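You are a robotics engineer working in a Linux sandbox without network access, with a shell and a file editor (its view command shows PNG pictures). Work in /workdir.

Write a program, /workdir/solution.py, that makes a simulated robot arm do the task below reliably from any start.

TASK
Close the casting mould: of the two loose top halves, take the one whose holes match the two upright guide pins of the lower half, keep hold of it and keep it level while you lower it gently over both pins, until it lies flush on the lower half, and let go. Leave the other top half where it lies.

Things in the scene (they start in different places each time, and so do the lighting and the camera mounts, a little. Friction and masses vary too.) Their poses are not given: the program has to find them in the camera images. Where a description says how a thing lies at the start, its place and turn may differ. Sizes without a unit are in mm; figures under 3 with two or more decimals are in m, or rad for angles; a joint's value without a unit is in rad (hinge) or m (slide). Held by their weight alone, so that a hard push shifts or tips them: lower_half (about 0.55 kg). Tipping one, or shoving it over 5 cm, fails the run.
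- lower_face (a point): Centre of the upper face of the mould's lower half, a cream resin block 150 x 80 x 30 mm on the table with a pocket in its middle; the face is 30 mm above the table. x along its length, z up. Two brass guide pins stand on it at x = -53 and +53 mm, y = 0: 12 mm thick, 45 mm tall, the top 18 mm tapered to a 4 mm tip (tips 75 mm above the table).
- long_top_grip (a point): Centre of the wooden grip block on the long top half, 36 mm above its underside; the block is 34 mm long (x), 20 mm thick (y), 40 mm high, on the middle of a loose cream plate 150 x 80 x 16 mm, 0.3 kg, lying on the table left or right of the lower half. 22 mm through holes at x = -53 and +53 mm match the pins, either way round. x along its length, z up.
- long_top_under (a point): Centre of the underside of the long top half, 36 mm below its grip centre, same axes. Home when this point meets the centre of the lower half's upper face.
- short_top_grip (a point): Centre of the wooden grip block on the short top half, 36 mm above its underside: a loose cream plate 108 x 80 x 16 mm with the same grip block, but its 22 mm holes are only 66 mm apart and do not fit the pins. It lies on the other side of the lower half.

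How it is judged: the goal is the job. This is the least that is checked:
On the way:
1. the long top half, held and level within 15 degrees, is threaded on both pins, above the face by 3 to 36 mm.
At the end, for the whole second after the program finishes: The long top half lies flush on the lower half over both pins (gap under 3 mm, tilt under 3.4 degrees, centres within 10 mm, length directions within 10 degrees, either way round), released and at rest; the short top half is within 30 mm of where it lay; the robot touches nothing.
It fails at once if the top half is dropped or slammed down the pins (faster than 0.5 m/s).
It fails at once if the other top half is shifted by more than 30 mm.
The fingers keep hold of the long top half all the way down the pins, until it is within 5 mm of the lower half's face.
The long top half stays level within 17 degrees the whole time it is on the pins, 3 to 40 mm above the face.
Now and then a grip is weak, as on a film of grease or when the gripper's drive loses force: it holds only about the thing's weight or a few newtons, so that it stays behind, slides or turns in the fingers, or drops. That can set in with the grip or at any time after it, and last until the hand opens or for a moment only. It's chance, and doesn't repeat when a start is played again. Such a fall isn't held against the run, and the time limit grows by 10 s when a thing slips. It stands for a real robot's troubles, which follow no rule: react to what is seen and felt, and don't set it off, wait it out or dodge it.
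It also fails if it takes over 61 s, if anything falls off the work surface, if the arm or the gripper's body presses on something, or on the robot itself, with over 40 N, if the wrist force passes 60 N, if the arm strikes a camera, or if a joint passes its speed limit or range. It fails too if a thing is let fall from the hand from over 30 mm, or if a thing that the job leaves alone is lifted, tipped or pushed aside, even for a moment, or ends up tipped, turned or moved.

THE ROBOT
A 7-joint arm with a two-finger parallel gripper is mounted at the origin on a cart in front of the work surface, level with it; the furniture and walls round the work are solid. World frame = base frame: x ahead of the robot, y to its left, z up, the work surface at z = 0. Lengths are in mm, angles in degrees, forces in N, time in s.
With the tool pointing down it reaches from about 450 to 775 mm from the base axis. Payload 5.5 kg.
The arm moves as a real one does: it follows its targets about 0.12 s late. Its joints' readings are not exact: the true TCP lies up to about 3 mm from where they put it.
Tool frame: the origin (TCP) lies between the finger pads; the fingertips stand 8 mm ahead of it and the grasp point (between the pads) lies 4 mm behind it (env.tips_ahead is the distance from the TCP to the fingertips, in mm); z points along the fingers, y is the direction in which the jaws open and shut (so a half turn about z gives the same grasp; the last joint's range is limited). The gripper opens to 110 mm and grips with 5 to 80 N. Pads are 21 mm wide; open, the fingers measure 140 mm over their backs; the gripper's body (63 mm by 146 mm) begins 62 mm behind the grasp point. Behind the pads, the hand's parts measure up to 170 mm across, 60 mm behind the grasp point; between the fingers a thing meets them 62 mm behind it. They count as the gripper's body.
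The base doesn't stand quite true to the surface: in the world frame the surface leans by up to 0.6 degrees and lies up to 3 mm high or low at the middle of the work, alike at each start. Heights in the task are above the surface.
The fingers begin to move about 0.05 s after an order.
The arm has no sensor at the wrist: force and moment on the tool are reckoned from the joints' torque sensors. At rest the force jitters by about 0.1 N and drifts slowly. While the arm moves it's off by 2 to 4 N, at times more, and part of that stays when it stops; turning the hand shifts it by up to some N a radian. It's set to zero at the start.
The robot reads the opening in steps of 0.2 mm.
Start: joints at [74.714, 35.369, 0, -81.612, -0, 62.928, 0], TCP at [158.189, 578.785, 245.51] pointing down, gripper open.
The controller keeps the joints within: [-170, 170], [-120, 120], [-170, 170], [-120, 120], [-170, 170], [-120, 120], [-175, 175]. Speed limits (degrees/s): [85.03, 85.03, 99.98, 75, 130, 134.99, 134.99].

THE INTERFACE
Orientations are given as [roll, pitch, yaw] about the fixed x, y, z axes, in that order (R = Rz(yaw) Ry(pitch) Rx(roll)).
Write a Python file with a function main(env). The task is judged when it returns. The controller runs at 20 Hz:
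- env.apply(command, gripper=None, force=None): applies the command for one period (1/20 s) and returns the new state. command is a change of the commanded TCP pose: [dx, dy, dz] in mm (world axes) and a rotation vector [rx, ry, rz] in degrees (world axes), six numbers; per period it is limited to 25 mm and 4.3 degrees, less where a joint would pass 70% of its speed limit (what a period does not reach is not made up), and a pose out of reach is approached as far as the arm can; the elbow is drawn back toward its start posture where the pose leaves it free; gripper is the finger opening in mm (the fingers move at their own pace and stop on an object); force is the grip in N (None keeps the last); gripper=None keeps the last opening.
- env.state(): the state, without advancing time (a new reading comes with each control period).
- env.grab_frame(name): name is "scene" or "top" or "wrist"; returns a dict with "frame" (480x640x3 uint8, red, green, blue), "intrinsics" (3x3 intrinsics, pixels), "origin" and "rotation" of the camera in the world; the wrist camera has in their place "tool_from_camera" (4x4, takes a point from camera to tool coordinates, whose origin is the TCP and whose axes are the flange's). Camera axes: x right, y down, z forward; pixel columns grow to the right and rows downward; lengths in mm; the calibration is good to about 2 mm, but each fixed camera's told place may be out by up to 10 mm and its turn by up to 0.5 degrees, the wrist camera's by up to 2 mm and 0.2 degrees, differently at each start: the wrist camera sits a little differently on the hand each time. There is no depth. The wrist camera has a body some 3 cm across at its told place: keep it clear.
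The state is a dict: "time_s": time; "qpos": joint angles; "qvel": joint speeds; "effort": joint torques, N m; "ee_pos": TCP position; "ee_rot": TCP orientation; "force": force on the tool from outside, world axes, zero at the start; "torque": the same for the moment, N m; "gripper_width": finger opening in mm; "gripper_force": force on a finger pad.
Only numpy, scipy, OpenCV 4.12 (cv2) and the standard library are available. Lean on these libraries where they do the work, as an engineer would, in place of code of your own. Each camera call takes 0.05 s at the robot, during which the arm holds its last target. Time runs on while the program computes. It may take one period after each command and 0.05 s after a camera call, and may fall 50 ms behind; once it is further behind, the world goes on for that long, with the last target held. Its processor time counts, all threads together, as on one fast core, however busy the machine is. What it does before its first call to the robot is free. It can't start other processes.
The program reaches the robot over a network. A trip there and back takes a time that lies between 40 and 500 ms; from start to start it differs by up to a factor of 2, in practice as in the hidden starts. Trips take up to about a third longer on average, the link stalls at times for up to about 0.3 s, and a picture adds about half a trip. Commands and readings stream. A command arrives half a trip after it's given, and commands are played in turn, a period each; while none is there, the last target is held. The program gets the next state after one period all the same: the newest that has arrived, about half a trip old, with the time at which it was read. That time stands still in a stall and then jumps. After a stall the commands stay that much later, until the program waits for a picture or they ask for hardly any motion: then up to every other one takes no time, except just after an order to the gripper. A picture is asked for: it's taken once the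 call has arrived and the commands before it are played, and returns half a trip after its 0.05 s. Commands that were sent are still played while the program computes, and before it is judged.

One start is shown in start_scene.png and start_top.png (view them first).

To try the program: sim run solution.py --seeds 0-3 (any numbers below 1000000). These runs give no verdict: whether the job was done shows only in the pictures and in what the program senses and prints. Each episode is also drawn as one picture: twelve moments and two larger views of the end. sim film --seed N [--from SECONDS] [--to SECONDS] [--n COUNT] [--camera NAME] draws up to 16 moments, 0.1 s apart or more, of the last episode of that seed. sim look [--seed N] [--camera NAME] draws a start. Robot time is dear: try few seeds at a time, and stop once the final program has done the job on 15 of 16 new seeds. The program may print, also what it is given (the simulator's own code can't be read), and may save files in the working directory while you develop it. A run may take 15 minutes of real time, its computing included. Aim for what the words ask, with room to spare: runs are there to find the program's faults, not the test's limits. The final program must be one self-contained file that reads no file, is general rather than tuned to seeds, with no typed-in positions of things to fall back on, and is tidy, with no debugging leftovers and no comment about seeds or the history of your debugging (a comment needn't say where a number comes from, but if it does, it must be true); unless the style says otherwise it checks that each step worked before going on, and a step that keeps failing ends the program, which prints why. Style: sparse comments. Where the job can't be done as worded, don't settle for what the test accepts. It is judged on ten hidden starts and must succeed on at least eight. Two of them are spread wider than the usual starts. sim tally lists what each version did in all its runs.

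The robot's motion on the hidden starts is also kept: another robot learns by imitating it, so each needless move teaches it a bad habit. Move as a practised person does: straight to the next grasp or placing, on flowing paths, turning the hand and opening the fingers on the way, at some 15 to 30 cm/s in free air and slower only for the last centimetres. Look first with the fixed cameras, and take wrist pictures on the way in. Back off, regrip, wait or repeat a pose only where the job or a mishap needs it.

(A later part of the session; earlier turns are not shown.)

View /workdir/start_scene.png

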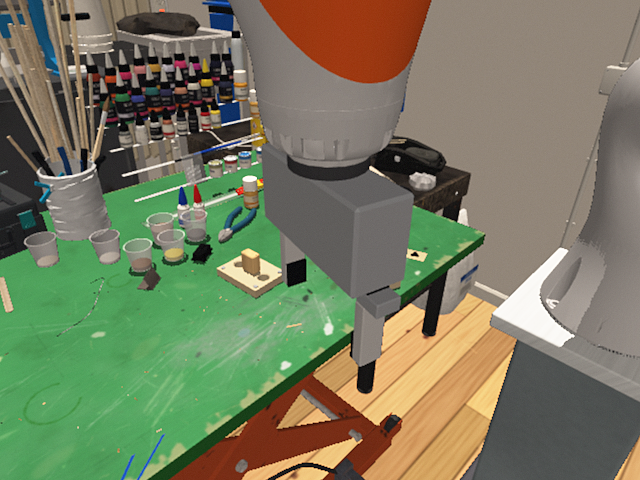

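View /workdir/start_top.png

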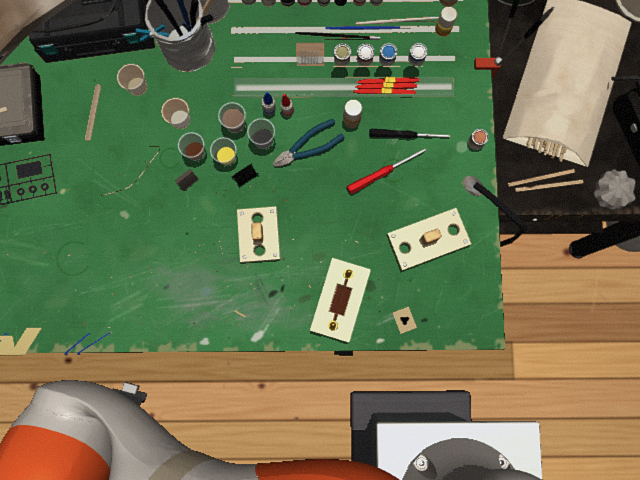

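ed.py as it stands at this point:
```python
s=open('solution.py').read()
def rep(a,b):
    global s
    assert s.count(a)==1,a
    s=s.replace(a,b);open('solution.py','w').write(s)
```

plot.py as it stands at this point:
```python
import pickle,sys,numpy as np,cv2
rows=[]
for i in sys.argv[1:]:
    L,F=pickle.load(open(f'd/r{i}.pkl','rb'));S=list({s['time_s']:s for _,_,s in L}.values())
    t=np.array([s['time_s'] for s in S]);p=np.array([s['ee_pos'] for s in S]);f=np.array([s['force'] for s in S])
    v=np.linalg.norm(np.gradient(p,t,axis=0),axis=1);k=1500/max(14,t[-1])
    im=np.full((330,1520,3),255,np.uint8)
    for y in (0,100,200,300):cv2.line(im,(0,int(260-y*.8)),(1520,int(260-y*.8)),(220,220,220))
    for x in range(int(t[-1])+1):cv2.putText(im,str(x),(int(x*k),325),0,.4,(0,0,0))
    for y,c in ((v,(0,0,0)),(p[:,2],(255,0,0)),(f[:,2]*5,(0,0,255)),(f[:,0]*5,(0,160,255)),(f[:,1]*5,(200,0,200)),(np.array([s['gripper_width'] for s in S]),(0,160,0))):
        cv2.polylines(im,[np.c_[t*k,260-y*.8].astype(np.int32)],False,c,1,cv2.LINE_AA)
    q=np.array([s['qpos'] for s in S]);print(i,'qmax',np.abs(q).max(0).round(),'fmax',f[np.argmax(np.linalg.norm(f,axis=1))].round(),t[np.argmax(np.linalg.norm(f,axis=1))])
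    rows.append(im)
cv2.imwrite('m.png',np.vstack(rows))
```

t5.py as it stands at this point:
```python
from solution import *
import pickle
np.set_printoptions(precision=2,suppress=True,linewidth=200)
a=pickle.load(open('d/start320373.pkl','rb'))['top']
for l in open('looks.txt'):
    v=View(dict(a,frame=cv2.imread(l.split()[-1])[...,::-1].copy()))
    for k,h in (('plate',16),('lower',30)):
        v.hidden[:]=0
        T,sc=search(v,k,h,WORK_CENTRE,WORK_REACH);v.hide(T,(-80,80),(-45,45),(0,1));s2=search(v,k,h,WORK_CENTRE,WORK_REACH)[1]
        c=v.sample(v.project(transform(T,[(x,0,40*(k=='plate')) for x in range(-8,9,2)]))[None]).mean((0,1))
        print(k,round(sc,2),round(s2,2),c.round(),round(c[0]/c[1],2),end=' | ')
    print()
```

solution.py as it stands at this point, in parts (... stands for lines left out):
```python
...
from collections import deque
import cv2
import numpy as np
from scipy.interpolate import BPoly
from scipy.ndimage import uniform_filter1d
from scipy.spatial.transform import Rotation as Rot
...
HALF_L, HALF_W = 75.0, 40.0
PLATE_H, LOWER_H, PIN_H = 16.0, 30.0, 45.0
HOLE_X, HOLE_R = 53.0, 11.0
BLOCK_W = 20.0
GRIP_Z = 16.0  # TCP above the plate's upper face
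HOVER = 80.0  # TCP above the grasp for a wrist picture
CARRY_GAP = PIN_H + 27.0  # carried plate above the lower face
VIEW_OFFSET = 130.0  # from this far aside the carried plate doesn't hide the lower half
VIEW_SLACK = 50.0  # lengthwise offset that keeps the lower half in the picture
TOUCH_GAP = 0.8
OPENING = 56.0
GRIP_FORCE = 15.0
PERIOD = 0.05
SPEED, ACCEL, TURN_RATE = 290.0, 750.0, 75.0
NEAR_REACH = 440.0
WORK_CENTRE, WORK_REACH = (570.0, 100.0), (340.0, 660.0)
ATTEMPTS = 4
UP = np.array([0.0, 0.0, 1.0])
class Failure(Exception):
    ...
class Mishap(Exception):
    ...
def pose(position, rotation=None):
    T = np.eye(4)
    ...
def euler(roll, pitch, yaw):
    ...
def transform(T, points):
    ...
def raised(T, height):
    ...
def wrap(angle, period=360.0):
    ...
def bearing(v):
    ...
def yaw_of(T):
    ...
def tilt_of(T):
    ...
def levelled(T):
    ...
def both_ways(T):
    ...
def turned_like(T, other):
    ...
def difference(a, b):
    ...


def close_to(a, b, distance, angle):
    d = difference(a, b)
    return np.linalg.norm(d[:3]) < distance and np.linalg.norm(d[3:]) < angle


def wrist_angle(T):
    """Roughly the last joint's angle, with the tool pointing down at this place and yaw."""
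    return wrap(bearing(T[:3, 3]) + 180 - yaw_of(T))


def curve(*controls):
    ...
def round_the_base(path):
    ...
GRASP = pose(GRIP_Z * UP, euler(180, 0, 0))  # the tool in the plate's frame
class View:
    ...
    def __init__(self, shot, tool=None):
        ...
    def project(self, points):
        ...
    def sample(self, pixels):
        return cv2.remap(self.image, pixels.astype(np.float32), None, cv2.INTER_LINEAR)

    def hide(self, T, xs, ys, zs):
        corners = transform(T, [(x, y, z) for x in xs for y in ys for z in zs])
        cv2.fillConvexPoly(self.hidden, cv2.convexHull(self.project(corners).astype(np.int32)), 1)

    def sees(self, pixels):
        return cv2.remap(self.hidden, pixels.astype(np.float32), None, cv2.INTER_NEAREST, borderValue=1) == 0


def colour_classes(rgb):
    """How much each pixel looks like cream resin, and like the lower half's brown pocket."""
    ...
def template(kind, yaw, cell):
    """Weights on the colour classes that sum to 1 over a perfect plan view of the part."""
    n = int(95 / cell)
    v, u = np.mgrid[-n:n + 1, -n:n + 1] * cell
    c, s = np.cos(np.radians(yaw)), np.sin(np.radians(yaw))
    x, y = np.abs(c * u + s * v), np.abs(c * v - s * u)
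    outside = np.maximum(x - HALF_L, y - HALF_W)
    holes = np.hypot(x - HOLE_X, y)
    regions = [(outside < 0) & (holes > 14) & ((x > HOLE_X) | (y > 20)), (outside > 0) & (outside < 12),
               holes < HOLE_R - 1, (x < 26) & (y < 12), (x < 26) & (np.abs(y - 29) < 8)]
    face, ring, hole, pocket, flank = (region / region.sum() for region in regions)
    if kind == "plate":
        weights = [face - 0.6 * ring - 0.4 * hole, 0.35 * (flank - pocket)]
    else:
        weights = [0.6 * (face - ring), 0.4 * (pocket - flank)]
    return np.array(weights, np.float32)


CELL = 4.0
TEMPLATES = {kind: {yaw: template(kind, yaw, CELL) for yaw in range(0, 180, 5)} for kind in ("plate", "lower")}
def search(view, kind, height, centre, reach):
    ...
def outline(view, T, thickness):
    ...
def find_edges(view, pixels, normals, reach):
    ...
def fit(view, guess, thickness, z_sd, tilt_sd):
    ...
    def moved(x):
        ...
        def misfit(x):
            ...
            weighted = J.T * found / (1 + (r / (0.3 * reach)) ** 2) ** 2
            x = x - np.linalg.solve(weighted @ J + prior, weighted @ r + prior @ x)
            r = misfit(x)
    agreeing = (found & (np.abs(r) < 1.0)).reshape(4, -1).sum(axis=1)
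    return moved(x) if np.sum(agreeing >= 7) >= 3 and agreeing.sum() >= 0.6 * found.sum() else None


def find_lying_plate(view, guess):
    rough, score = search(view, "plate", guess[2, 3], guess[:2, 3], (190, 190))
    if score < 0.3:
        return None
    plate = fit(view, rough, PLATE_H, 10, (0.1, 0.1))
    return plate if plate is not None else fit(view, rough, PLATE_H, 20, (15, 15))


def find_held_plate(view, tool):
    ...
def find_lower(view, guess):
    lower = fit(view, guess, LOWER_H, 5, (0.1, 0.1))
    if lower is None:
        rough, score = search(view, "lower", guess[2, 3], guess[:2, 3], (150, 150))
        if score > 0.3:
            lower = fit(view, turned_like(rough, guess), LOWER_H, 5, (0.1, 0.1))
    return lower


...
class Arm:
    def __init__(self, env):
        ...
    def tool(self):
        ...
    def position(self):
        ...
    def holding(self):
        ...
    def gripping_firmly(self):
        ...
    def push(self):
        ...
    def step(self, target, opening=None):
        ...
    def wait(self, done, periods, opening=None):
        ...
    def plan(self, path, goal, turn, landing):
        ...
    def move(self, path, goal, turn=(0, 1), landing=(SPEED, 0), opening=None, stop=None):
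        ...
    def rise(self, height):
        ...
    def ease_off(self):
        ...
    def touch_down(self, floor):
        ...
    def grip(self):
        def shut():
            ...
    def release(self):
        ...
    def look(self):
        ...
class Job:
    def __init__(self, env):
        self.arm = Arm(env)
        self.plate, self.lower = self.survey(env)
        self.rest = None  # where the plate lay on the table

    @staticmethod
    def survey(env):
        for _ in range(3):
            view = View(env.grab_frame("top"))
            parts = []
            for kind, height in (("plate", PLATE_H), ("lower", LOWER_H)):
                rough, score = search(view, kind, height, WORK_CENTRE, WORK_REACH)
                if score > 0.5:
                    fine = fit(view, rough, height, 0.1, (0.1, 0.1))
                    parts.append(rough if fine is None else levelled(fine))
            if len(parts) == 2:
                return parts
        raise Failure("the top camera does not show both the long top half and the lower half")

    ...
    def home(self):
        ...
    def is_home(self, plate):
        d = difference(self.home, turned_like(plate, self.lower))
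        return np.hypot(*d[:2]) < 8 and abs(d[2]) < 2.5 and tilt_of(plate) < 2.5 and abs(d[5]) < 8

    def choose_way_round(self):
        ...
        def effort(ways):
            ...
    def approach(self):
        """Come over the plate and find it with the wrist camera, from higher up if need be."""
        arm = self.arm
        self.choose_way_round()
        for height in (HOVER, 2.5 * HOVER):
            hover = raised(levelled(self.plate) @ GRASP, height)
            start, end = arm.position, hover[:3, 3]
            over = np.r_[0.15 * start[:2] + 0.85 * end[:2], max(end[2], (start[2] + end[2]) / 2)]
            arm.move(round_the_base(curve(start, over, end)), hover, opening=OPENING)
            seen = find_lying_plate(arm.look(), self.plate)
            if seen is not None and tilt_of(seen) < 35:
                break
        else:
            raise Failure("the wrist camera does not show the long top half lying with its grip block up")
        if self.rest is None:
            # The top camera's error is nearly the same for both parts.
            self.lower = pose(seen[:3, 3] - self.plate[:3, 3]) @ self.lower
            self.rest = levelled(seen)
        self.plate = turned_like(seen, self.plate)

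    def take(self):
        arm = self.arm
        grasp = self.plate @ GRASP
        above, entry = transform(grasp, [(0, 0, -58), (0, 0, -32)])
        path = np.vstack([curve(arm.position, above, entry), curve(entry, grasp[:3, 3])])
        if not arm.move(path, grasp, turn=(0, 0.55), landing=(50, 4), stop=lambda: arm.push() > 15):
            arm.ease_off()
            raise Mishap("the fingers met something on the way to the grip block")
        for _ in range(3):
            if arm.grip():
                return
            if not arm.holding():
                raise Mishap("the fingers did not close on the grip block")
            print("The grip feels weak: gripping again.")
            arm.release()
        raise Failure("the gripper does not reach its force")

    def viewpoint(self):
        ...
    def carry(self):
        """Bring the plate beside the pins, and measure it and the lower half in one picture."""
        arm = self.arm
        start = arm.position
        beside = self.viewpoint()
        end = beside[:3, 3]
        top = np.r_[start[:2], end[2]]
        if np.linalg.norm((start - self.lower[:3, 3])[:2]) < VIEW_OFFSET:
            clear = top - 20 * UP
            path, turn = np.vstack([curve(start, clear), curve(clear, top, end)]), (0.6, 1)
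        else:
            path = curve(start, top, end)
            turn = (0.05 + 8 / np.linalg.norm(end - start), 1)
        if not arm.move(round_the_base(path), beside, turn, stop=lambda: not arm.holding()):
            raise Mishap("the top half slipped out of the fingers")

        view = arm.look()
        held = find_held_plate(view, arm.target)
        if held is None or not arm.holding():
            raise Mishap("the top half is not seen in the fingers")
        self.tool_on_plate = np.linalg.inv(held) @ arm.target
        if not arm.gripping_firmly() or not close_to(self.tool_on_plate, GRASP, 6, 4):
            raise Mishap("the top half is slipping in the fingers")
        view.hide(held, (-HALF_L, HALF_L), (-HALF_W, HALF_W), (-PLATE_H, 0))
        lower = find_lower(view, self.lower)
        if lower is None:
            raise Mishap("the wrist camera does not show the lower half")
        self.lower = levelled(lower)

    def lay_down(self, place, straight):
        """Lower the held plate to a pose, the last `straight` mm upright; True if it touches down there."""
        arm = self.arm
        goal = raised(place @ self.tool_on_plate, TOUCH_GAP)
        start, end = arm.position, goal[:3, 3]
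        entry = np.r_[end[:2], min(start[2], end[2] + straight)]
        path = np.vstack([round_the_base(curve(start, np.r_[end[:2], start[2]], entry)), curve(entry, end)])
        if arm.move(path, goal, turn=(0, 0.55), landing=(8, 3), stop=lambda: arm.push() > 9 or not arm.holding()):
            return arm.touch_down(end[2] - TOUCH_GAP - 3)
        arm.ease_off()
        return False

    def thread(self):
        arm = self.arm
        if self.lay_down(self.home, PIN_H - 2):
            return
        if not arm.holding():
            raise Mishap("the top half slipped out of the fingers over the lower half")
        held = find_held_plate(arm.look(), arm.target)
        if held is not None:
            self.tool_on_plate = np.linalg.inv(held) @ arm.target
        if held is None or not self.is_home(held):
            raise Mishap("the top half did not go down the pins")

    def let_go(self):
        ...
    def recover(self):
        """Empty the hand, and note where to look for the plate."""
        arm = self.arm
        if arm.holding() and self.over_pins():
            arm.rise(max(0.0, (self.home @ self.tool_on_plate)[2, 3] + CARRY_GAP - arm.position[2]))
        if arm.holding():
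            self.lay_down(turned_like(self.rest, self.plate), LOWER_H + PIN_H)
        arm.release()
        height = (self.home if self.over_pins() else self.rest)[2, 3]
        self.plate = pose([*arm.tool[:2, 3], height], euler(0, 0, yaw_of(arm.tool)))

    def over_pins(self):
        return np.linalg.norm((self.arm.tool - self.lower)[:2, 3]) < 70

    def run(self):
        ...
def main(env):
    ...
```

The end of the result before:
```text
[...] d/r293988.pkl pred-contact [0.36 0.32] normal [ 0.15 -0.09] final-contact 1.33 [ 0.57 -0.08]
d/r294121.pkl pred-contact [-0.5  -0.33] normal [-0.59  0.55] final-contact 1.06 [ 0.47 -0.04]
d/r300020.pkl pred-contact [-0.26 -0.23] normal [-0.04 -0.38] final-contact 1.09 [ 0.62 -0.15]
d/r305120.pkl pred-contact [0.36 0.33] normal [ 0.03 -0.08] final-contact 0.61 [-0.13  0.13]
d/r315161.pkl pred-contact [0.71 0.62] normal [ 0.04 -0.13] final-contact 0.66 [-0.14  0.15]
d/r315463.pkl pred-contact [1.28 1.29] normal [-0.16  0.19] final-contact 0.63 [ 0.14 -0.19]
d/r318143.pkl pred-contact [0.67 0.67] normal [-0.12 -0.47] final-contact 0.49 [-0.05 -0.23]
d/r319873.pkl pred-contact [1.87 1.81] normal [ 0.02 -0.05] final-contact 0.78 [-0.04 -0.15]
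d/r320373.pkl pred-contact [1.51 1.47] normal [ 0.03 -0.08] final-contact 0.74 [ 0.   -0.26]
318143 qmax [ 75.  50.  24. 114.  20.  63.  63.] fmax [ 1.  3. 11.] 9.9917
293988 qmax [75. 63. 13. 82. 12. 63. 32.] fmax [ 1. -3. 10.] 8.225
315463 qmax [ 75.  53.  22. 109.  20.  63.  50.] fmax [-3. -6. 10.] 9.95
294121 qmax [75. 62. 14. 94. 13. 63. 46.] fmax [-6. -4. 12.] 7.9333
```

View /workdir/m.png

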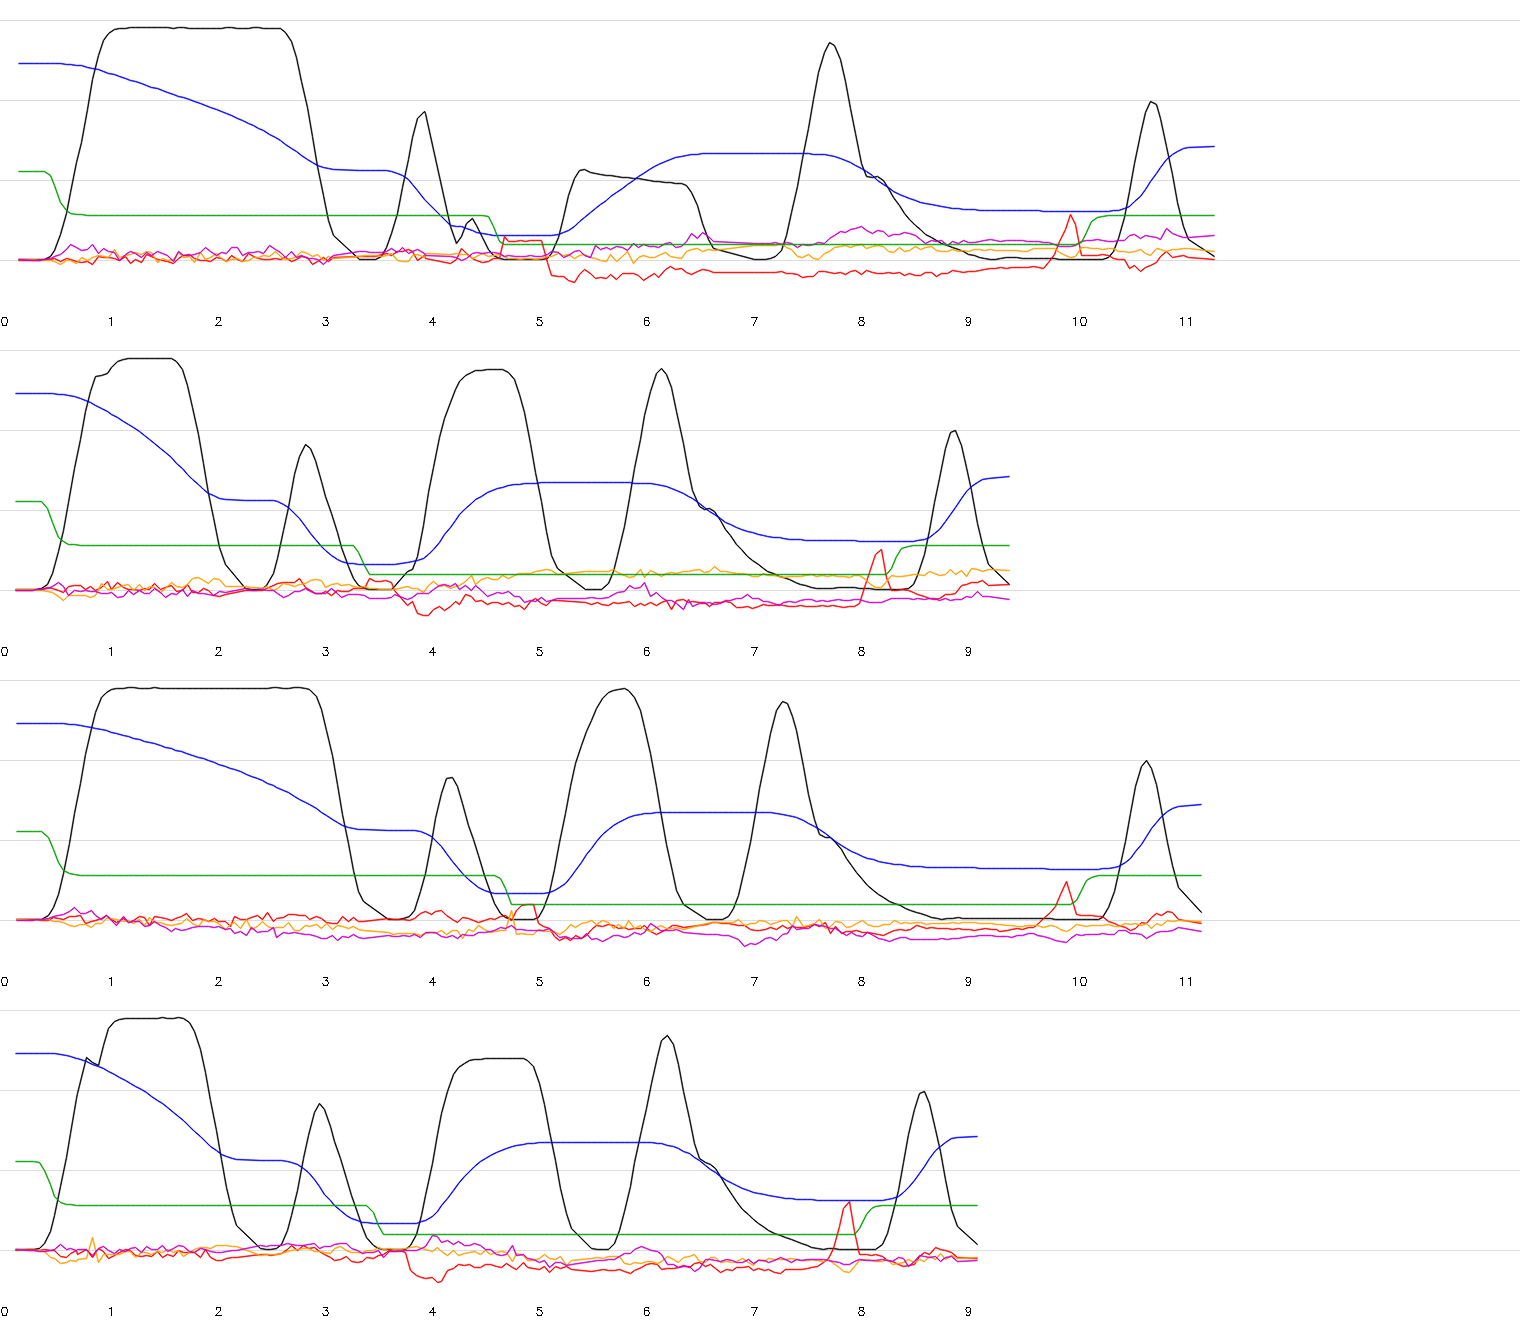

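```bash
cd /workdir; python3 - <<'E'
from ed import *
rep('''        weights = [face - 0.6 * ring - 0.4 * hole, 0.35 * (flank - pocket)]''','''        ends = face * x / np.sum(face * x)
        weights = [ends - 0.6 * ring - 0.4 * hole, 0.2 * (flank - pocket)]''')
rep('''    def sees(self''','''    def hide_part(self, T, thickness):
        self.hide(T, (-HALF_L, HALF_L), (-HALF_W, HALF_W), (-thickness, 0))

    def sees(self''')
rep("view.hide(held, (-HALF_L, HALF_L), (-HALF_W, HALF_W), (-PLATE_H, 0))","view.hide_part(held, PLATE_H)")
rep('(("plate", PLATE_H), ("lower", LOWER_H))','(("lower", LOWER_H), ("plate", PLATE_H))')
rep("self.plate, self.lower = self.survey(env)","self.lower, self.plate = self.survey(env)")
rep('''else levelled(fine))
''','''else levelled(fine))
                    view.hide_part(rough, height)
''')
rep('''def find_lying_plate(view, guess):
''','''def find_lying_plate(view, guess, lower):
    """The loose plate near a guess, taking care not to mistake the bare lower half for it."""
    if flat_distance(guess, lower) < VIEW_OFFSET - 30:
        plate = match_plate(view, guess)
        if plate is not None and not close_to(turned_like(plate, lower), lower, 10, 10):
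            return plate
    view.hide_part(lower, LOWER_H)
    return match_plate(view, raised(guess, lower[2, 3] - LOWER_H + PLATE_H - guess[2, 3]))


def match_plate(view, guess):
''')
rep('''def wrist_angle''','''def flat_distance(a, b):
    return np.linalg.norm(a[:2, 3] - b[:2, 3])


def wrist_angle''')
rep("find_lying_plate(arm.look(), self.plate)","find_lying_plate(arm.look(), self.plate, self.lower)")
rep("np.linalg.norm((start - self.lower[:3, 3])[:2])","flat_distance(arm.target, self.lower)")
rep("np.linalg.norm((self.arm.tool - self.lower)[:2, 3])","flat_distance(self.arm.tool, self.lower)")
rep("TOUCH_GAP - 3)","TOUCH_GAP - 4)")
rep("abs(d[2]) < 2.5","abs(d[2]) < 3")
rep("lower = fit(view, guess, LOWER_H, 5, (0.1, 0.1))","lower = fit(view, guess, LOWER_H, 5, (0.5, 0.5))")
rep("guess), LOWER_H, 5, (0.1, 0.1))","guess), LOWER_H, 5, (0.5, 0.5))")
E
sed -i "s/(('plate',16),('lower',30))/(('lower',30),('plate',16))/; /v.hidden\[:\]=0/d" t5.py; python3 t5.py | sed 's/\[[^]]*\]//g' | paste - -
mk(){ cat solution.py tail.py > devf.py; cat >> devf.py <<E
JOB=[];_init=Job.__init__
def ini(s,e):_init(s,e);JOB.append(s)
Job.__init__=ini
N=[None]
def FAULT(w,c,g,f):
    j=JOB[0];a=j.arm;d=flat_distance(a.target,j.lower);z=a.position[2]
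    if N[0] is None and a.holding() and ($1):N[0]=$2;print('INJECT',a.state['time_s'],d,z);return c,$3,f
    if N[0]:
        N[0]-=1
        if N[0]==0:return c,0,f
    return c,g,f
E
}
declare -f mk > mk.sh
mk "z>110" 4 23; sim run devf.py --seeds 10
mk "d<2 and z<100" 4 23; sim run devf.py --seeds 11
mk "d<75" 4 23; sim run devf.py --seeds 12
mk "z>90" 1 21; sim run devf.py --seeds 13
```

```text
lower 0.92 0.54  1.42 | plate 0.85 0.52  1.23 | 	lower 0.94 0.62  1.87 | plate 0.78 0.49  1.16 | 
lower 0.93 0.57  1.55 | plate 0.83 0.49  1.21 | 	lower 0.95 0.57  1.81 | plate 0.81 0.51  1.0 | 
lower 0.9 0.53  1.8 | plate 0.77 0.51  1.22 | 	lower 0.96 0.64  1.8 | plate 0.82 0.52  1.09 | 
lower 0.93 0.62  1.78 | plate 0.72 0.5  1.37 | 	lower 0.9 0.58  1.95 | plate 0.75 0.47  1.12 | 
lower 0.92 0.59  1.87 | plate 0.83 0.47  1.26 | 	lower 0.9 0.54  1.76 | plate 0.81 0.54  1.18 | 
lower 0.96 0.63  1.84 | plate 0.78 0.52  1.32 | 	lower 0.87 0.58  1.69 | plate 0.81 0.45  1.17 | 
lower 0.93 0.62  1.82 | plate 0.74 0.46  1.37 | 	lower 0.95 0.56  1.62 | plate 0.79 0.5  1.15 | 
lower 0.92 0.59  1.91 | plate 0.83 0.56  1.02 | 	lower 0.97 0.52  1.82 | plate 0.82 0.52  1.13 | 
lower 0.91 0.53  1.58 | plate 0.85 0.47  1.11 | 	lower 0.91 0.61  1.79 | plate 0.82 0.5  1.25 | 
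lower 0.96 0.63  1.87 | plate 0.75 0.57  1.26 | 	lower 0.93 0.58  1.84 | plate 0.79 0.45  1.16 | 
lower 0.93 0.57  1.86 | plate 0.83 0.51  1.08 | 	lower 0.94 0.56  1.56 | plate 0.78 0.5  1.26 | 
lower 0.92 0.55  1.39 | plate 0.83 0.49  1.29 | 	lower 0.94 0.62  1.8 | plate 0.75 0.48  1.29 | 
lower 0.92 0.63  1.78 | plate 0.86 0.52  1.17 | 	lower 0.97 0.55  1.45 | plate 0.93 0.51  1.12 | 
lower 0.92 0.61  1.9 | plate 0.8 0.47  1.28 | 	lower 0.92 0.58  1.56 | plate 0.84 0.54  1.26 | 
lower 0.91 0.61  1.71 | plate 0.78 0.49  1.26 | 	lower 0.91 0.58  1.92 | plate 0.79 0.5  1.26 | 
seed 10: ran (19.29 s, 0.07 s of it while the program computed)
  peaks (forces smoothed over 0.04 s; joint_speed as a share of its limit): {'wrist_N': 10.25, 'joint_speed': 0.42}
  printed:
     fit 30.0 [491.31 293.18  30.    -0.     0.01 163.68] d [ 1.31  1.18 -0.    0.   -0.01 -1.32]
     fit 16.0 [509.31 114.28  16.    -0.    -0.   103.3 ] d [ 3.31 -1.72 -0.    0.   -0.   -1.7 ]
     fit 16.0 [513.8  112.13  15.64  -0.01   0.01 103.01] d [-1.51 -0.15 -0.35 -0.01 -0.01 -1.99]
    Mishap at 5.2 s: the top half slipped out of the fingers.
     fit 16.0 [514.77 113.86  15.78   0.     0.01 114.12] d [-0.08  0.93  0.14 -0.01 -0.   -0.88]
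    INJECT 8.4833 164.81834468019133 116.16585148140425
     fit 16.0 None d None
     fit 16.0 None d None
     fit 16.0 None d None
    Mishap at 9.3 s: the top half is not seen in the fingers.
     fit 16.0 [509.14 128.53  15.59  -0.     0.01 154.  ] d [-0.12 -1.67 -0.05 -0.   -0.01 -1.  ]
     fit 16.0 [508.02 154.04 117.35   0.     0.02 163.61] d [ 0.76  1.82 -0.29 -0.01 -0.02 -0.07]
     fit 30.0 [493.58 292.03  30.67  -0.04  -0.09 163.49] d [-2.22  1.    1.03  0.06  0.07 -0.19]
     fit 16.0 [493.81 292.26  46.08  -0.13   0.07 163.62] d [ 0.23  0.24 -0.59  0.11 -0.1   0.13]
    The mould is closed.
     id 306931 weak samples [(4.8, 7.8), (4.85, 7.5), (4.9, 7.5), (4.9583, 7.5), (5.0, 7.5), (5.05, 7.5)]
seed 10 drawn, picture: /workdir/pics/film_15_10.png
1 run
seed 11: ran (22.37 s, 0.07 s of it while the program computed)
  peaks (forces smoothed over 0.04 s; joint_speed as a share of its limit): {'wrist_N': 24.87, 'joint_speed': 0.52}
  printed:
     fit 30.0 [483.96 140.38  30.     0.     0.   158.48] d [ 1.96  0.38 -0.   -0.   -0.   -1.52]
     fit 16.0 [481.57 422.2   16.    -0.     0.   109.22] d [ 3.57  2.2  -0.   -0.   -0.   -0.78]
     fit 16.0 [494.37 425.59  16.54   0.    -0.01 108.66] d [-1.2   1.39  0.54  0.01  0.01 -1.34]
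     fit 16.0 [497.81 283.02 118.14   0.01  -0.5  158.44] d [-0.07 -0.01 -0.32  0.18  0.46 -0.03]
     fit 30.0 [494.16 143.19  29.95   0.07  -0.14 157.98] d [-2.6  -0.57 -0.59 -0.02  0.16 -0.5 ]
    INJECT 7.0667 0.08671856569680275 98.78705536132895
     fit 16.0 [494.49 143.11  55.04  -0.    -0.36 157.75] d [  0.26  -0.09 -11.54   0.32   0.79  -0.26]
    Mishap at 8.1 s: the top half did not go down the pins.
     fit 16.0 [494.13 426.18  16.89   0.01  -0.01 108.79] d [-2.1   2.01  0.94  0.01  0.01 -1.21]
     fit 16.0 [496.55 282.4  117.32   0.    -0.46 157.97] d [-0.   -0.05 -0.62  0.17  0.43 -0.01]
     fit 30.0 [494.18 143.45  30.02   0.06  -0.09 157.83] d [ 0.02  0.26  0.07 -0.02  0.1  -0.15]
     fit 16.0 [495.09 143.18  46.77   0.02  -0.59 157.77] d [ 0.92 -0.26  0.76  0.2   0.56 -0.06]
    The mould is closed.
     id 292581 weak samples []
seed 11 drawn, picture: /workdir/pics/film_16_11.png
1 run
seed 12: ran (18.11 s, 0.07 s of it while the program computed)
  peaks (forces smoothed over 0.04 s; joint_speed as a share of its limit): {'wrist_N': 9.17, 'joint_speed': 0.61}
  printed:
     fit 30.0 [589.69 334.27  29.99  -0.01   0.   164.97] d [ 3.69  2.27 -0.01  0.01 -0.   -0.03]
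     fit 16.0 [456.67  72.13  16.    -0.    -0.01 148.34] d [ 2.67  0.13 -0.    0.    0.   -1.66]
     fit 16.0 [460.01  65.99  17.83  -0.01   0.01 148.04] d [ 1.33 -0.13  1.83  0.   -0.02 -1.96]
     fit 16.0 [532.95 210.53 119.47  -0.    -0.08 164.91] d [ 0.04  0.86 -0.35  0.02  0.08 -0.07]
     fit 30.0 [590.77 328.49  32.38  -0.14  -0.12 164.78] d [-2.25  0.35  0.56  0.17  0.08 -0.19]
    INJECT 6.85 72.10656758520705 133.9343260759434
    Mishap at 7.4 s: the top half slipped out of the fingers over the lower half.
     fit 16.0 None d None
     fit 16.0 None d None
     fit 16.0 [562.89 245.56  18.12  -0.     0.   164.18] d [-2.04 -0.17 -0.26 -0.   -0.   -0.82]
     fit 16.0 [532.55 210.46 119.56   0.01  -0.06 164.63] d [ 0.95  0.64 -0.18  0.01  0.05 -0.15]
     fit 30.0 [590.88 329.32  32.4   -0.04  -0.09 164.67] d [ 0.11  0.83  0.02  0.07  0.08 -0.11]
     fit 16.0 [591.18 329.65  48.13  -0.18   0.06 164.71] d [ 0.3   0.33 -0.27  0.16 -0.11  0.04]
    The mould is closed.
     id 296492 weak samples [(7.3, 0.0), (7.7083, 0.0), (10.1917, 0.4)]
seed 12 drawn, picture: /workdir/pics/film_17_12.png
1 run
seed 13: ran (18.99 s, 0.08 s of it while the program computed)
  peaks (forces smoothed over 0.04 s; joint_speed as a share of its limit): {'wrist_N': 8.58, 'joint_speed': 0.44}
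  printed:
     fit 30.0 [512.61 293.89  30.    -0.     0.01 168.9 ] d [ 2.61  1.89 -0.    0.   -0.01 -1.1 ]
     fit 16.0 [600.42 109.99  16.    -0.     0.    97.19] d [ 2.42 -2.01 -0.   -0.   -0.    2.19]
     fit 16.0 [592.16 105.83  17.13   0.     0.01  96.72] d [-2.27  1.84  1.14 -0.01  0.    1.72]
    INJECT 5.1917 194.0707821276512 95.27692771305749
     fit 16.0 [528.28 152.22 102.11  -0.    -0.12 168.88] d [ -0.09  -0.32 -17.02   0.02   0.12  -0.02]
    Mishap at 6.4 s: the top half is slipping in the fingers.
     fit 16.0 [592.05 105.54  17.27   0.01   0.    96.63] d [-2.43  1.64  0.14 -0.    0.01  1.63]
     fit 16.0 [527.98 152.21 118.68  -0.    -0.07 168.83] d [-0.39 -0.33 -0.45  0.01  0.07 -0.06]
     fit 30.0 [505.87 288.48  31.93   0.     0.04 168.61] d [ 1.53 -1.25  0.8  -0.01 -0.04 -0.29]
     fit 16.0 [506.22 288.56  47.94  -0.06   0.06 168.65] d [ 0.36  0.08  0.01  0.04 -0.07  0.04]
    The mould is closed.
     id 317601 weak samples [(5.4, 0.0)]
seed 13 drawn, picture: /workdir/pics/film_18_13.png
1 run
```

```bash
cd /workdir; python3 - <<'E'
import pickle,numpy as np
np.set_printoptions(precision=1,suppress=True,linewidth=200)
L,F=pickle.load(open('d/r306931.pkl','rb'))
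for c,g,s in L:
    if 3.9<s['time_s']<5.7:print(s['time_s'],g,s['ee_pos'],s['force'],round(s['gripper_width'],1),round(s['gripper_force'],1))
E
python3 plot.py 306931 292581 296492 317601; sim film --seed 12 --from 6.6 --to 13 --n 16 --camera wrist
```

View /workdir/m.png

View /workdir/pics/film_17_12.png

```text
3.9583 None [513.4 112.5  79.3] [ 4.5 -0.1  0.8] 55.9 0.0
4.0 None [513.7 112.3  71.6] [ 3.8 -0.4 -0.5] 55.9 0.0
4.0583 None [513.8 112.1  61.5] [ 3.1  0.4 -0.6] 55.9 0.0
4.1 None [513.7 112.1  55.3] [ 3.8  0.6 -1.4] 55.9 0.0
4.15 None [513.7 112.1  48.8] [ 3.4 -0.2 -0.5] 55.9 0.0
4.2 None [513.7 112.1  43.5] [ 3.8 -0.5 -0.1] 55.9 0.0
4.25 None [513.7 112.1  39.2] [3.2 0.6 0.3] 55.9 0.0
4.3 0.0 [513.7 112.1  35.9] [ 3.9  1.1 -0.9] 55.9 0.0
4.35 None [513.7 112.1  33.7] [ 3.3  0.9 -0.6] 55.9 0.0
4.4 None [513.7 112.1  32.5] [ 3.9 -0.2 -0.2] 55.9 0.0
4.4417 None [513.7 112.1  32.1] [ 3.6 -0.5 -0.2] 51.3 0.0
4.5083 None [513.7 112.1  31.8] [ 3.8 -0.9  0.3] 30.0 0.0
4.5583 None [513.8 112.1  31.7] [ 0.4 -0.9 -1.1] 19.8 15.0
4.6 None [513.7 112.1  31.7] [ 2.9 -0.9  1.4] 19.8 15.0
4.65 None [513.8 112.1  31.7] [ 2.8 -1.1  1.9] 19.8 15.0
4.7083 None [513.8 112.1  31.7] [ 2.8 -0.8  2.1] 19.8 15.0
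4.7417 None [513.8 112.1  31.7] [ 2.5 -0.8  1.2] 19.8 12.2
4.8 None [513.8 112.1  31.7] [ 3.1 -0.8 -0.7] 20.1 7.8
4.85 None [513.7 112.1  32.2] [ 3.5 -0.9 -1.2] 20.1 7.5
4.9 None [513.7 112.1  33.5] [ 3.4 -0.5 -2.7] 20.1 7.5
4.9583 None [513.7 112.2  36.8] [ 3.5  0.3 -2.8] 20.1 7.5
5.0 None [513.6 112.2  40.3] [ 3.7 -0.4 -2.9] 20.1 7.5
5.05 None [513.6 112.4  45.7] [ 3.8  0.4 -2.3] 20.1 7.5
5.1083 None [513.6 112.8  52.9] [ 2.6 -0.  -1.2] 19.8 7.5
5.15 None [513.5 113.2  58.2] [ 2.7 -1.3 -1.2] 19.8 7.5
5.2 None [513.5 113.7  64.7] [ 3.7  0.4 -2.1] 18.9 6.6
5.25 None [513.4 114.3  71.2] [ 3.3  0.5 -0.9] 6.8 0.0
5.3083 56.0 [513.3 115.3  78.7] [ 3.9  1.  -1.3] 1.9 0.0
5.35 None [513.1 116.1  84.1] [ 3.   1.  -0.7] 0.7 0.0
5.4083 None [512.9 117.6  91.4] [3.4 2.2 3.1] 0.5 0.0
5.45 None [513.  118.3  95.1] [3.3 1.7 2. ] 7.3 0.0
5.5 None [512.9 118.8  97.3] [2.3 1.3 1. ] 23.5 0.0
5.5417 None [512.9 118.9  98.1] [ 1.6  1.  -0.1] 39.2 0.0
5.5417 56.0 [512.9 118.9  98.1] [ 1.6  1.  -0.1] 39.2 0.0
5.5417 None [512.9 118.9  98.1] [ 1.6  1.  -0.1] 39.2 0.0
306931 qmax [ 75.  48.  27. 107.  24.  63.  77.] fmax [-1. -0. 10.] 16.5167
292581 qmax [ 75.  59.  22. 103.  21.  63. 111.] fmax [-2. -0. 26.] 7.6667
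296492 qmax [ 75.  58.  22. 114.  20.  63.  44.] fmax [ -2.   1. -10.] 7.6083
317601 qmax [ 75.  54.  25. 100.  23.  63.  92.] fmax [ 2.  1. 10.] 16.4417
picture: /workdir/pics/part_0_12.png
```

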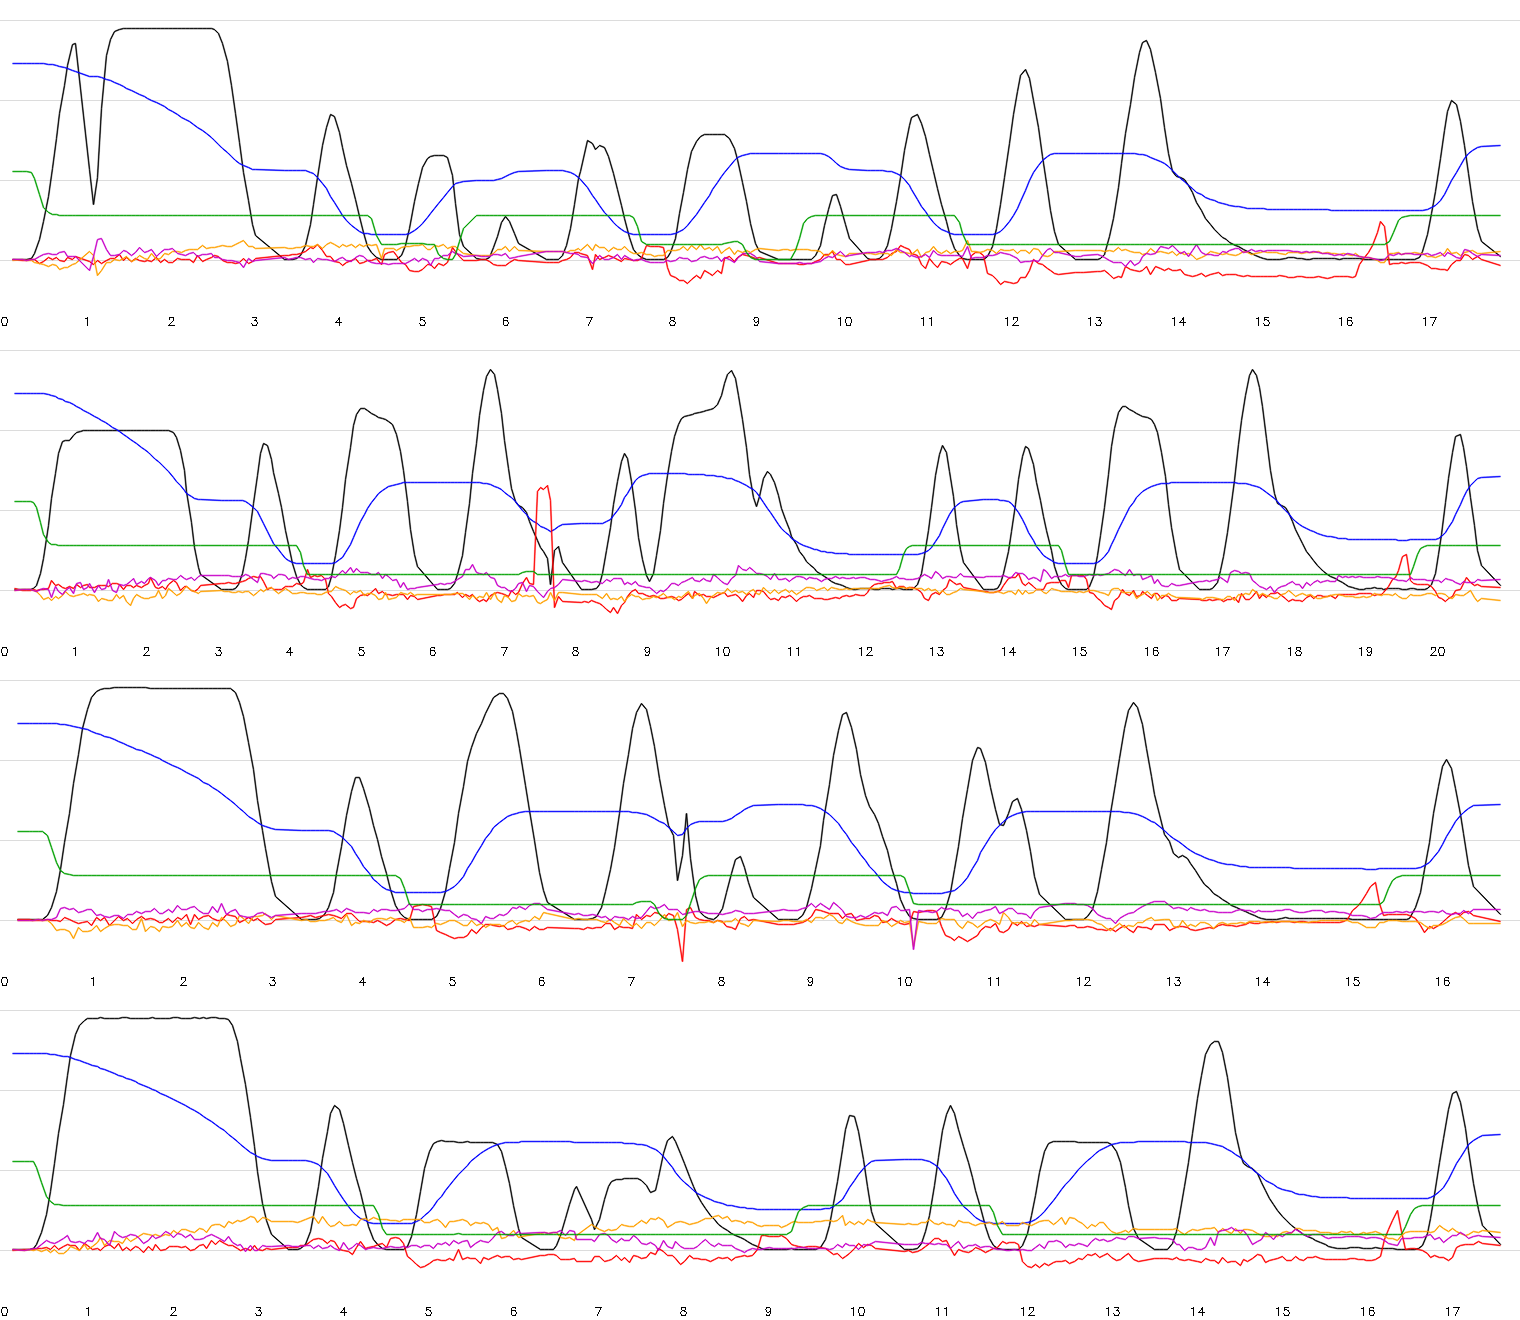

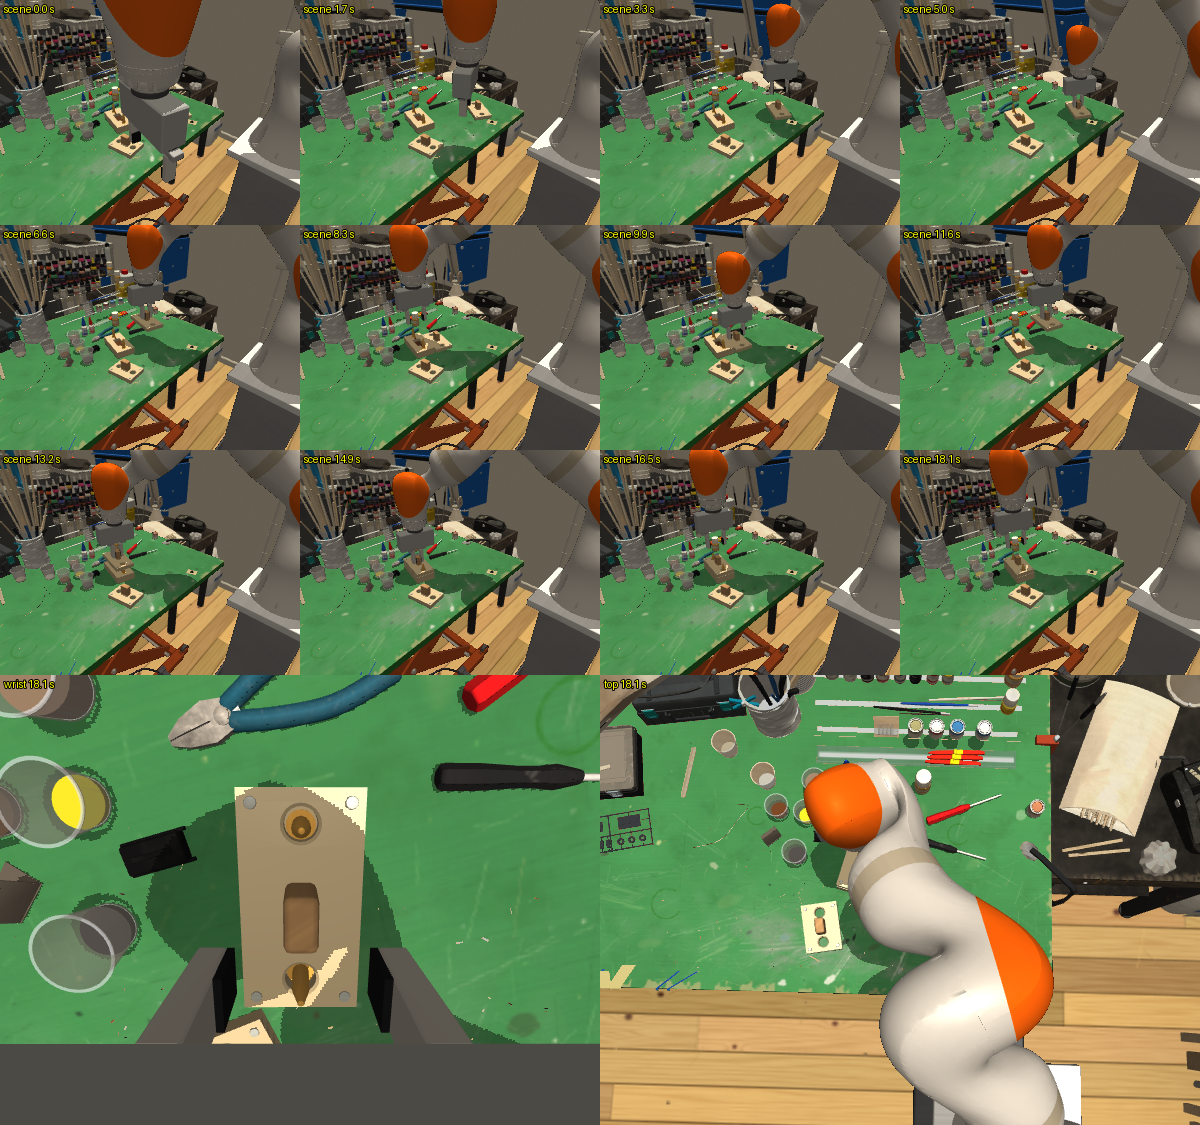

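```bash
cd /workdir; python3 - <<'E'
from ed import *
rep('''stop=lambda: not arm.holding()):
            raise Mishap("the top half slipped out of the fingers")''','''stop=lambda: not arm.gripping_firmly()):
            raise Mishap("the grip gave way")''')
rep('''        arm.ease_off()
        return False
''','''        if arm.holding():
            # The light grip slides at an early contact, so only the arm's spring needs relieving.
            arm.step(raised(arm.target, 0.5))
        else:
            arm.ease_off()
        return False
''')
rep('''            raise Mishap("the top half did not go down the pins")
''','''            raise Mishap("the top half did not go down the pins")
        print("The touchdown was not felt where expected, but the top half is seen to lie flush.")
''')
rep('''        self.rest = None  # where the plate lay on the table
''','''        self.rest = None  # where the plate lay on the table
        self.tool_on_plate = GRASP
''')
E
source mk.sh
mk "d<2 and z<100" 4 23; sim run devf.py --seeds 14
mk "d<6" 5 23; sim run devf.py --seeds 15
mk "d<40" 5 23; sim run devf.py --seeds 16
cat solution.py tail.py > devf.py; cat >> devf.py <<'E'
N=[0]
def FAULT(w,c,g,f):
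    s=w.state()
    if N[0]==0 and s['gripper_force']>10 and s['ee_pos'][2]>40:N[0]=1;print('INJECT weak')
    if N[0]==1 and g:N[0]=2
    return c,g,(5 if N[0]==1 else f)
E
sim run devf.py --seeds 17
```

```text
seed 14: ran (10.34 s, 0.1 s of it while the program computed)
  peaks (forces smoothed over 0.04 s; joint_speed as a share of its limit): {'wrist_N': 29.48, 'joint_speed': 0.49}
  printed:
     fit 30.0 [555.64 186.73  29.99  -0.01  -0.    16.9 ] d [ 1.64 -1.27 -0.01 -0.01 -0.    1.9 ]
     fit 16.0 [464.27 411.9   16.    -0.    -0.   153.23] d [ 2.27 -0.1  -0.    0.    0.   -1.77]
     fit 16.0 [467.74 402.82  17.3   -0.     0.   152.52] d [ 1.47  0.93  1.3   0.   -0.01 -2.48]
     fit 16.0 [ 509.73  298.79  118.88    0.     -0.29 -163.21] d [-0.2   0.23 -0.29 -0.08  0.26 -0.11]
     fit 30.0 [ 555.58  177.47   30.44   -0.      0.02 -163.97] d [-3.53 -0.18 -0.85  0.01 -0.02 -0.87]
    INJECT 6.5167 0.2754985163802355 95.5279348418146
     fit 16.0 [ 555.8   177.61   46.47   -0.01   -0.01 -164.11] d [-0.86  0.07 -8.92 -0.11  0.39 -0.25]
    The touchdown was not felt where expected, but the top half is seen to lie flush.
     fit 16.0 [ 556.17  177.86   47.09   -0.17   -0.16 -164.1 ] d [ 0.6   0.38  0.65  0.12  0.2  -0.13]
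    The mould is closed.
     id 293006 weak samples []
seed 14 drawn, picture: /workdir/pics/film_19_14.png
1 run
seed 15: stopped at 7.56 s: the force at the wrist passed 60 N (7.56 s, 0.07 s of it while the program computed)
  peaks (forces smoothed over 0.04 s; joint_speed as a share of its limit): {'wrist_N': 73.56, 'joint_speed': 0.67}
  printed:
     fit 30.0 [636.15 194.6   30.    -0.     0.   159.17] d [ 2.15 -1.4   0.    0.   -0.   -0.83]
     fit 16.0 [416.74 376.88  16.    -0.    -0.   135.31] d [ 2.74  0.88  0.    0.   -0.    0.31]
     fit 16.0 [420.24 374.42  18.41  -0.    -0.02 134.73] d [ 1.49 -0.45  2.4   0.02  0.01 -0.27]
     fit 16.0 [640.14 333.59 119.92   0.02  -0.54 159.07] d [ 1.14  2.23 -0.27  0.19  0.49 -0.1 ]
     fit 30.0 [638.17 192.08  30.76  -0.18  -0.22 158.66] d [-1.47 -0.07 -1.65  0.25  0.14 -0.52]
    INJECT 6.8333 2.267299332966712 115.93500983490782
     id 299552 weak samples []
seed 15 drawn, picture: /workdir/pics/film_20_15.png
1 run
seed 16: ran (15.82 s, 0.09 s of it while the program computed)
  peaks (forces smoothed over 0.04 s; joint_speed as a share of its limit): {'wrist_N': 8.15, 'joint_speed': 0.52}
  printed:
     fit 30.0 [484.8  256.93  30.    -0.     0.01 173.01] d [ 2.8   0.93 -0.   -0.   -0.01 -1.99]
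     fit 16.0 [405.03 123.28  16.     0.     0.   139.01] d [-0.97 -0.72  0.   -0.    0.   -0.99]
     fit 16.0 [412.25 133.24  17.73   0.    -0.   138.43] d [ 1.22 -0.04  1.73 -0.    0.   -1.57]
     fit 16.0 [426.21 144.87 119.4    0.01  -0.19 172.89] d [-0.29  1.01 -0.24  0.02  0.18 -0.1 ]
     fit 30.0 [491.05 266.03  31.85   0.02  -0.08 172.59] d [-0.96 -0.86  0.13 -0.01  0.08 -0.43]
    INJECT 5.9667 36.58152987712316 128.9902263931718
    Mishap at 6.5 s: the top half slipped out of the fingers over the lower half.
     fit 16.0 [492.72 273.03  48.22  -0.     0.01 173.79] d [-0.81  1.85  0.37  0.   -0.01 -1.21]
     fit 16.0 [424.79 144.56 119.1    0.    -0.1  172.39] d [ 0.06  0.94 -0.77  0.01  0.09 -0.21]
     fit 30.0 [491.49 269.93  31.83  -0.07  -0.11 172.66] d [ 0.44  3.9  -0.02  0.08  0.1   0.07]
     fit 16.0 [491.59 270.03  48.    -0.15  -0.03 172.69] d [0.1  0.09 0.17 0.16 0.01 0.03]
    The mould is closed.
     id 288537 weak samples [(6.1167, 0.0)]
seed 16 drawn, picture: /workdir/pics/film_21_16.png
1 run
seed 17: ran (17.08 s, 0.07 s of it while the program computed)
  peaks (forces smoothed over 0.04 s; joint_speed as a share of its limit): {'wrist_N': 32.83, 'joint_speed': 0.46}
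  printed:
     fit 30.0 [423.53  95.44  29.99   0.02   0.01 173.96] d [ 1.53 -0.56 -0.01 -0.02 -0.   -1.04]
     fit 16.0 [433.61 351.01  16.    -0.     0.   145.28] d [-0.39 -0.99  0.    0.   -0.    0.28]
     fit 16.0 [446.32 346.04  18.28  -0.     0.   144.88] d [-1.29  1.02  2.28 -0.   -0.   -0.12]
    INJECT weak
    Mishap at 4.5 s: the grip gave way.
     fit 16.0 [446.91 346.97  18.59  -0.    -0.01 144.78] d [-1.41 -1.08  0.31  0.    0.01 -0.22]
     fit 16.0 [441.27 221.53 119.65   0.01  -0.17 173.83] d [ 0.    0.92 -0.52  0.02  0.15 -0.12]
     fit 30.0 [435.51  92.12  31.75  -0.02  -0.06 173.37] d [-0.73  1.65 -0.52  0.03  0.05 -0.59]
     fit 16.0 [436.24  92.1   47.97  -0.01  -0.26 173.34] d [ 0.14  0.95 -3.81  0.06  0.48 -0.15]
    The touchdown was not felt where expected, but the top half is seen to lie flush.
     fit 16.0 [436.61  92.    48.84  -0.05  -0.58 173.38] d [ 1.1  -0.12  1.09  0.11  0.57  0.01]
    The mould is closed.
     id 312194 weak samples [(4.5167, 5.0), (4.5667, 5.0), (4.6167, 5.0), (4.6667, 5.0), (4.7167, 5.0), (4.7667, 5.0)]
seed 17 drawn, picture: /workdir/pics/film_22_17.png
1 run
```

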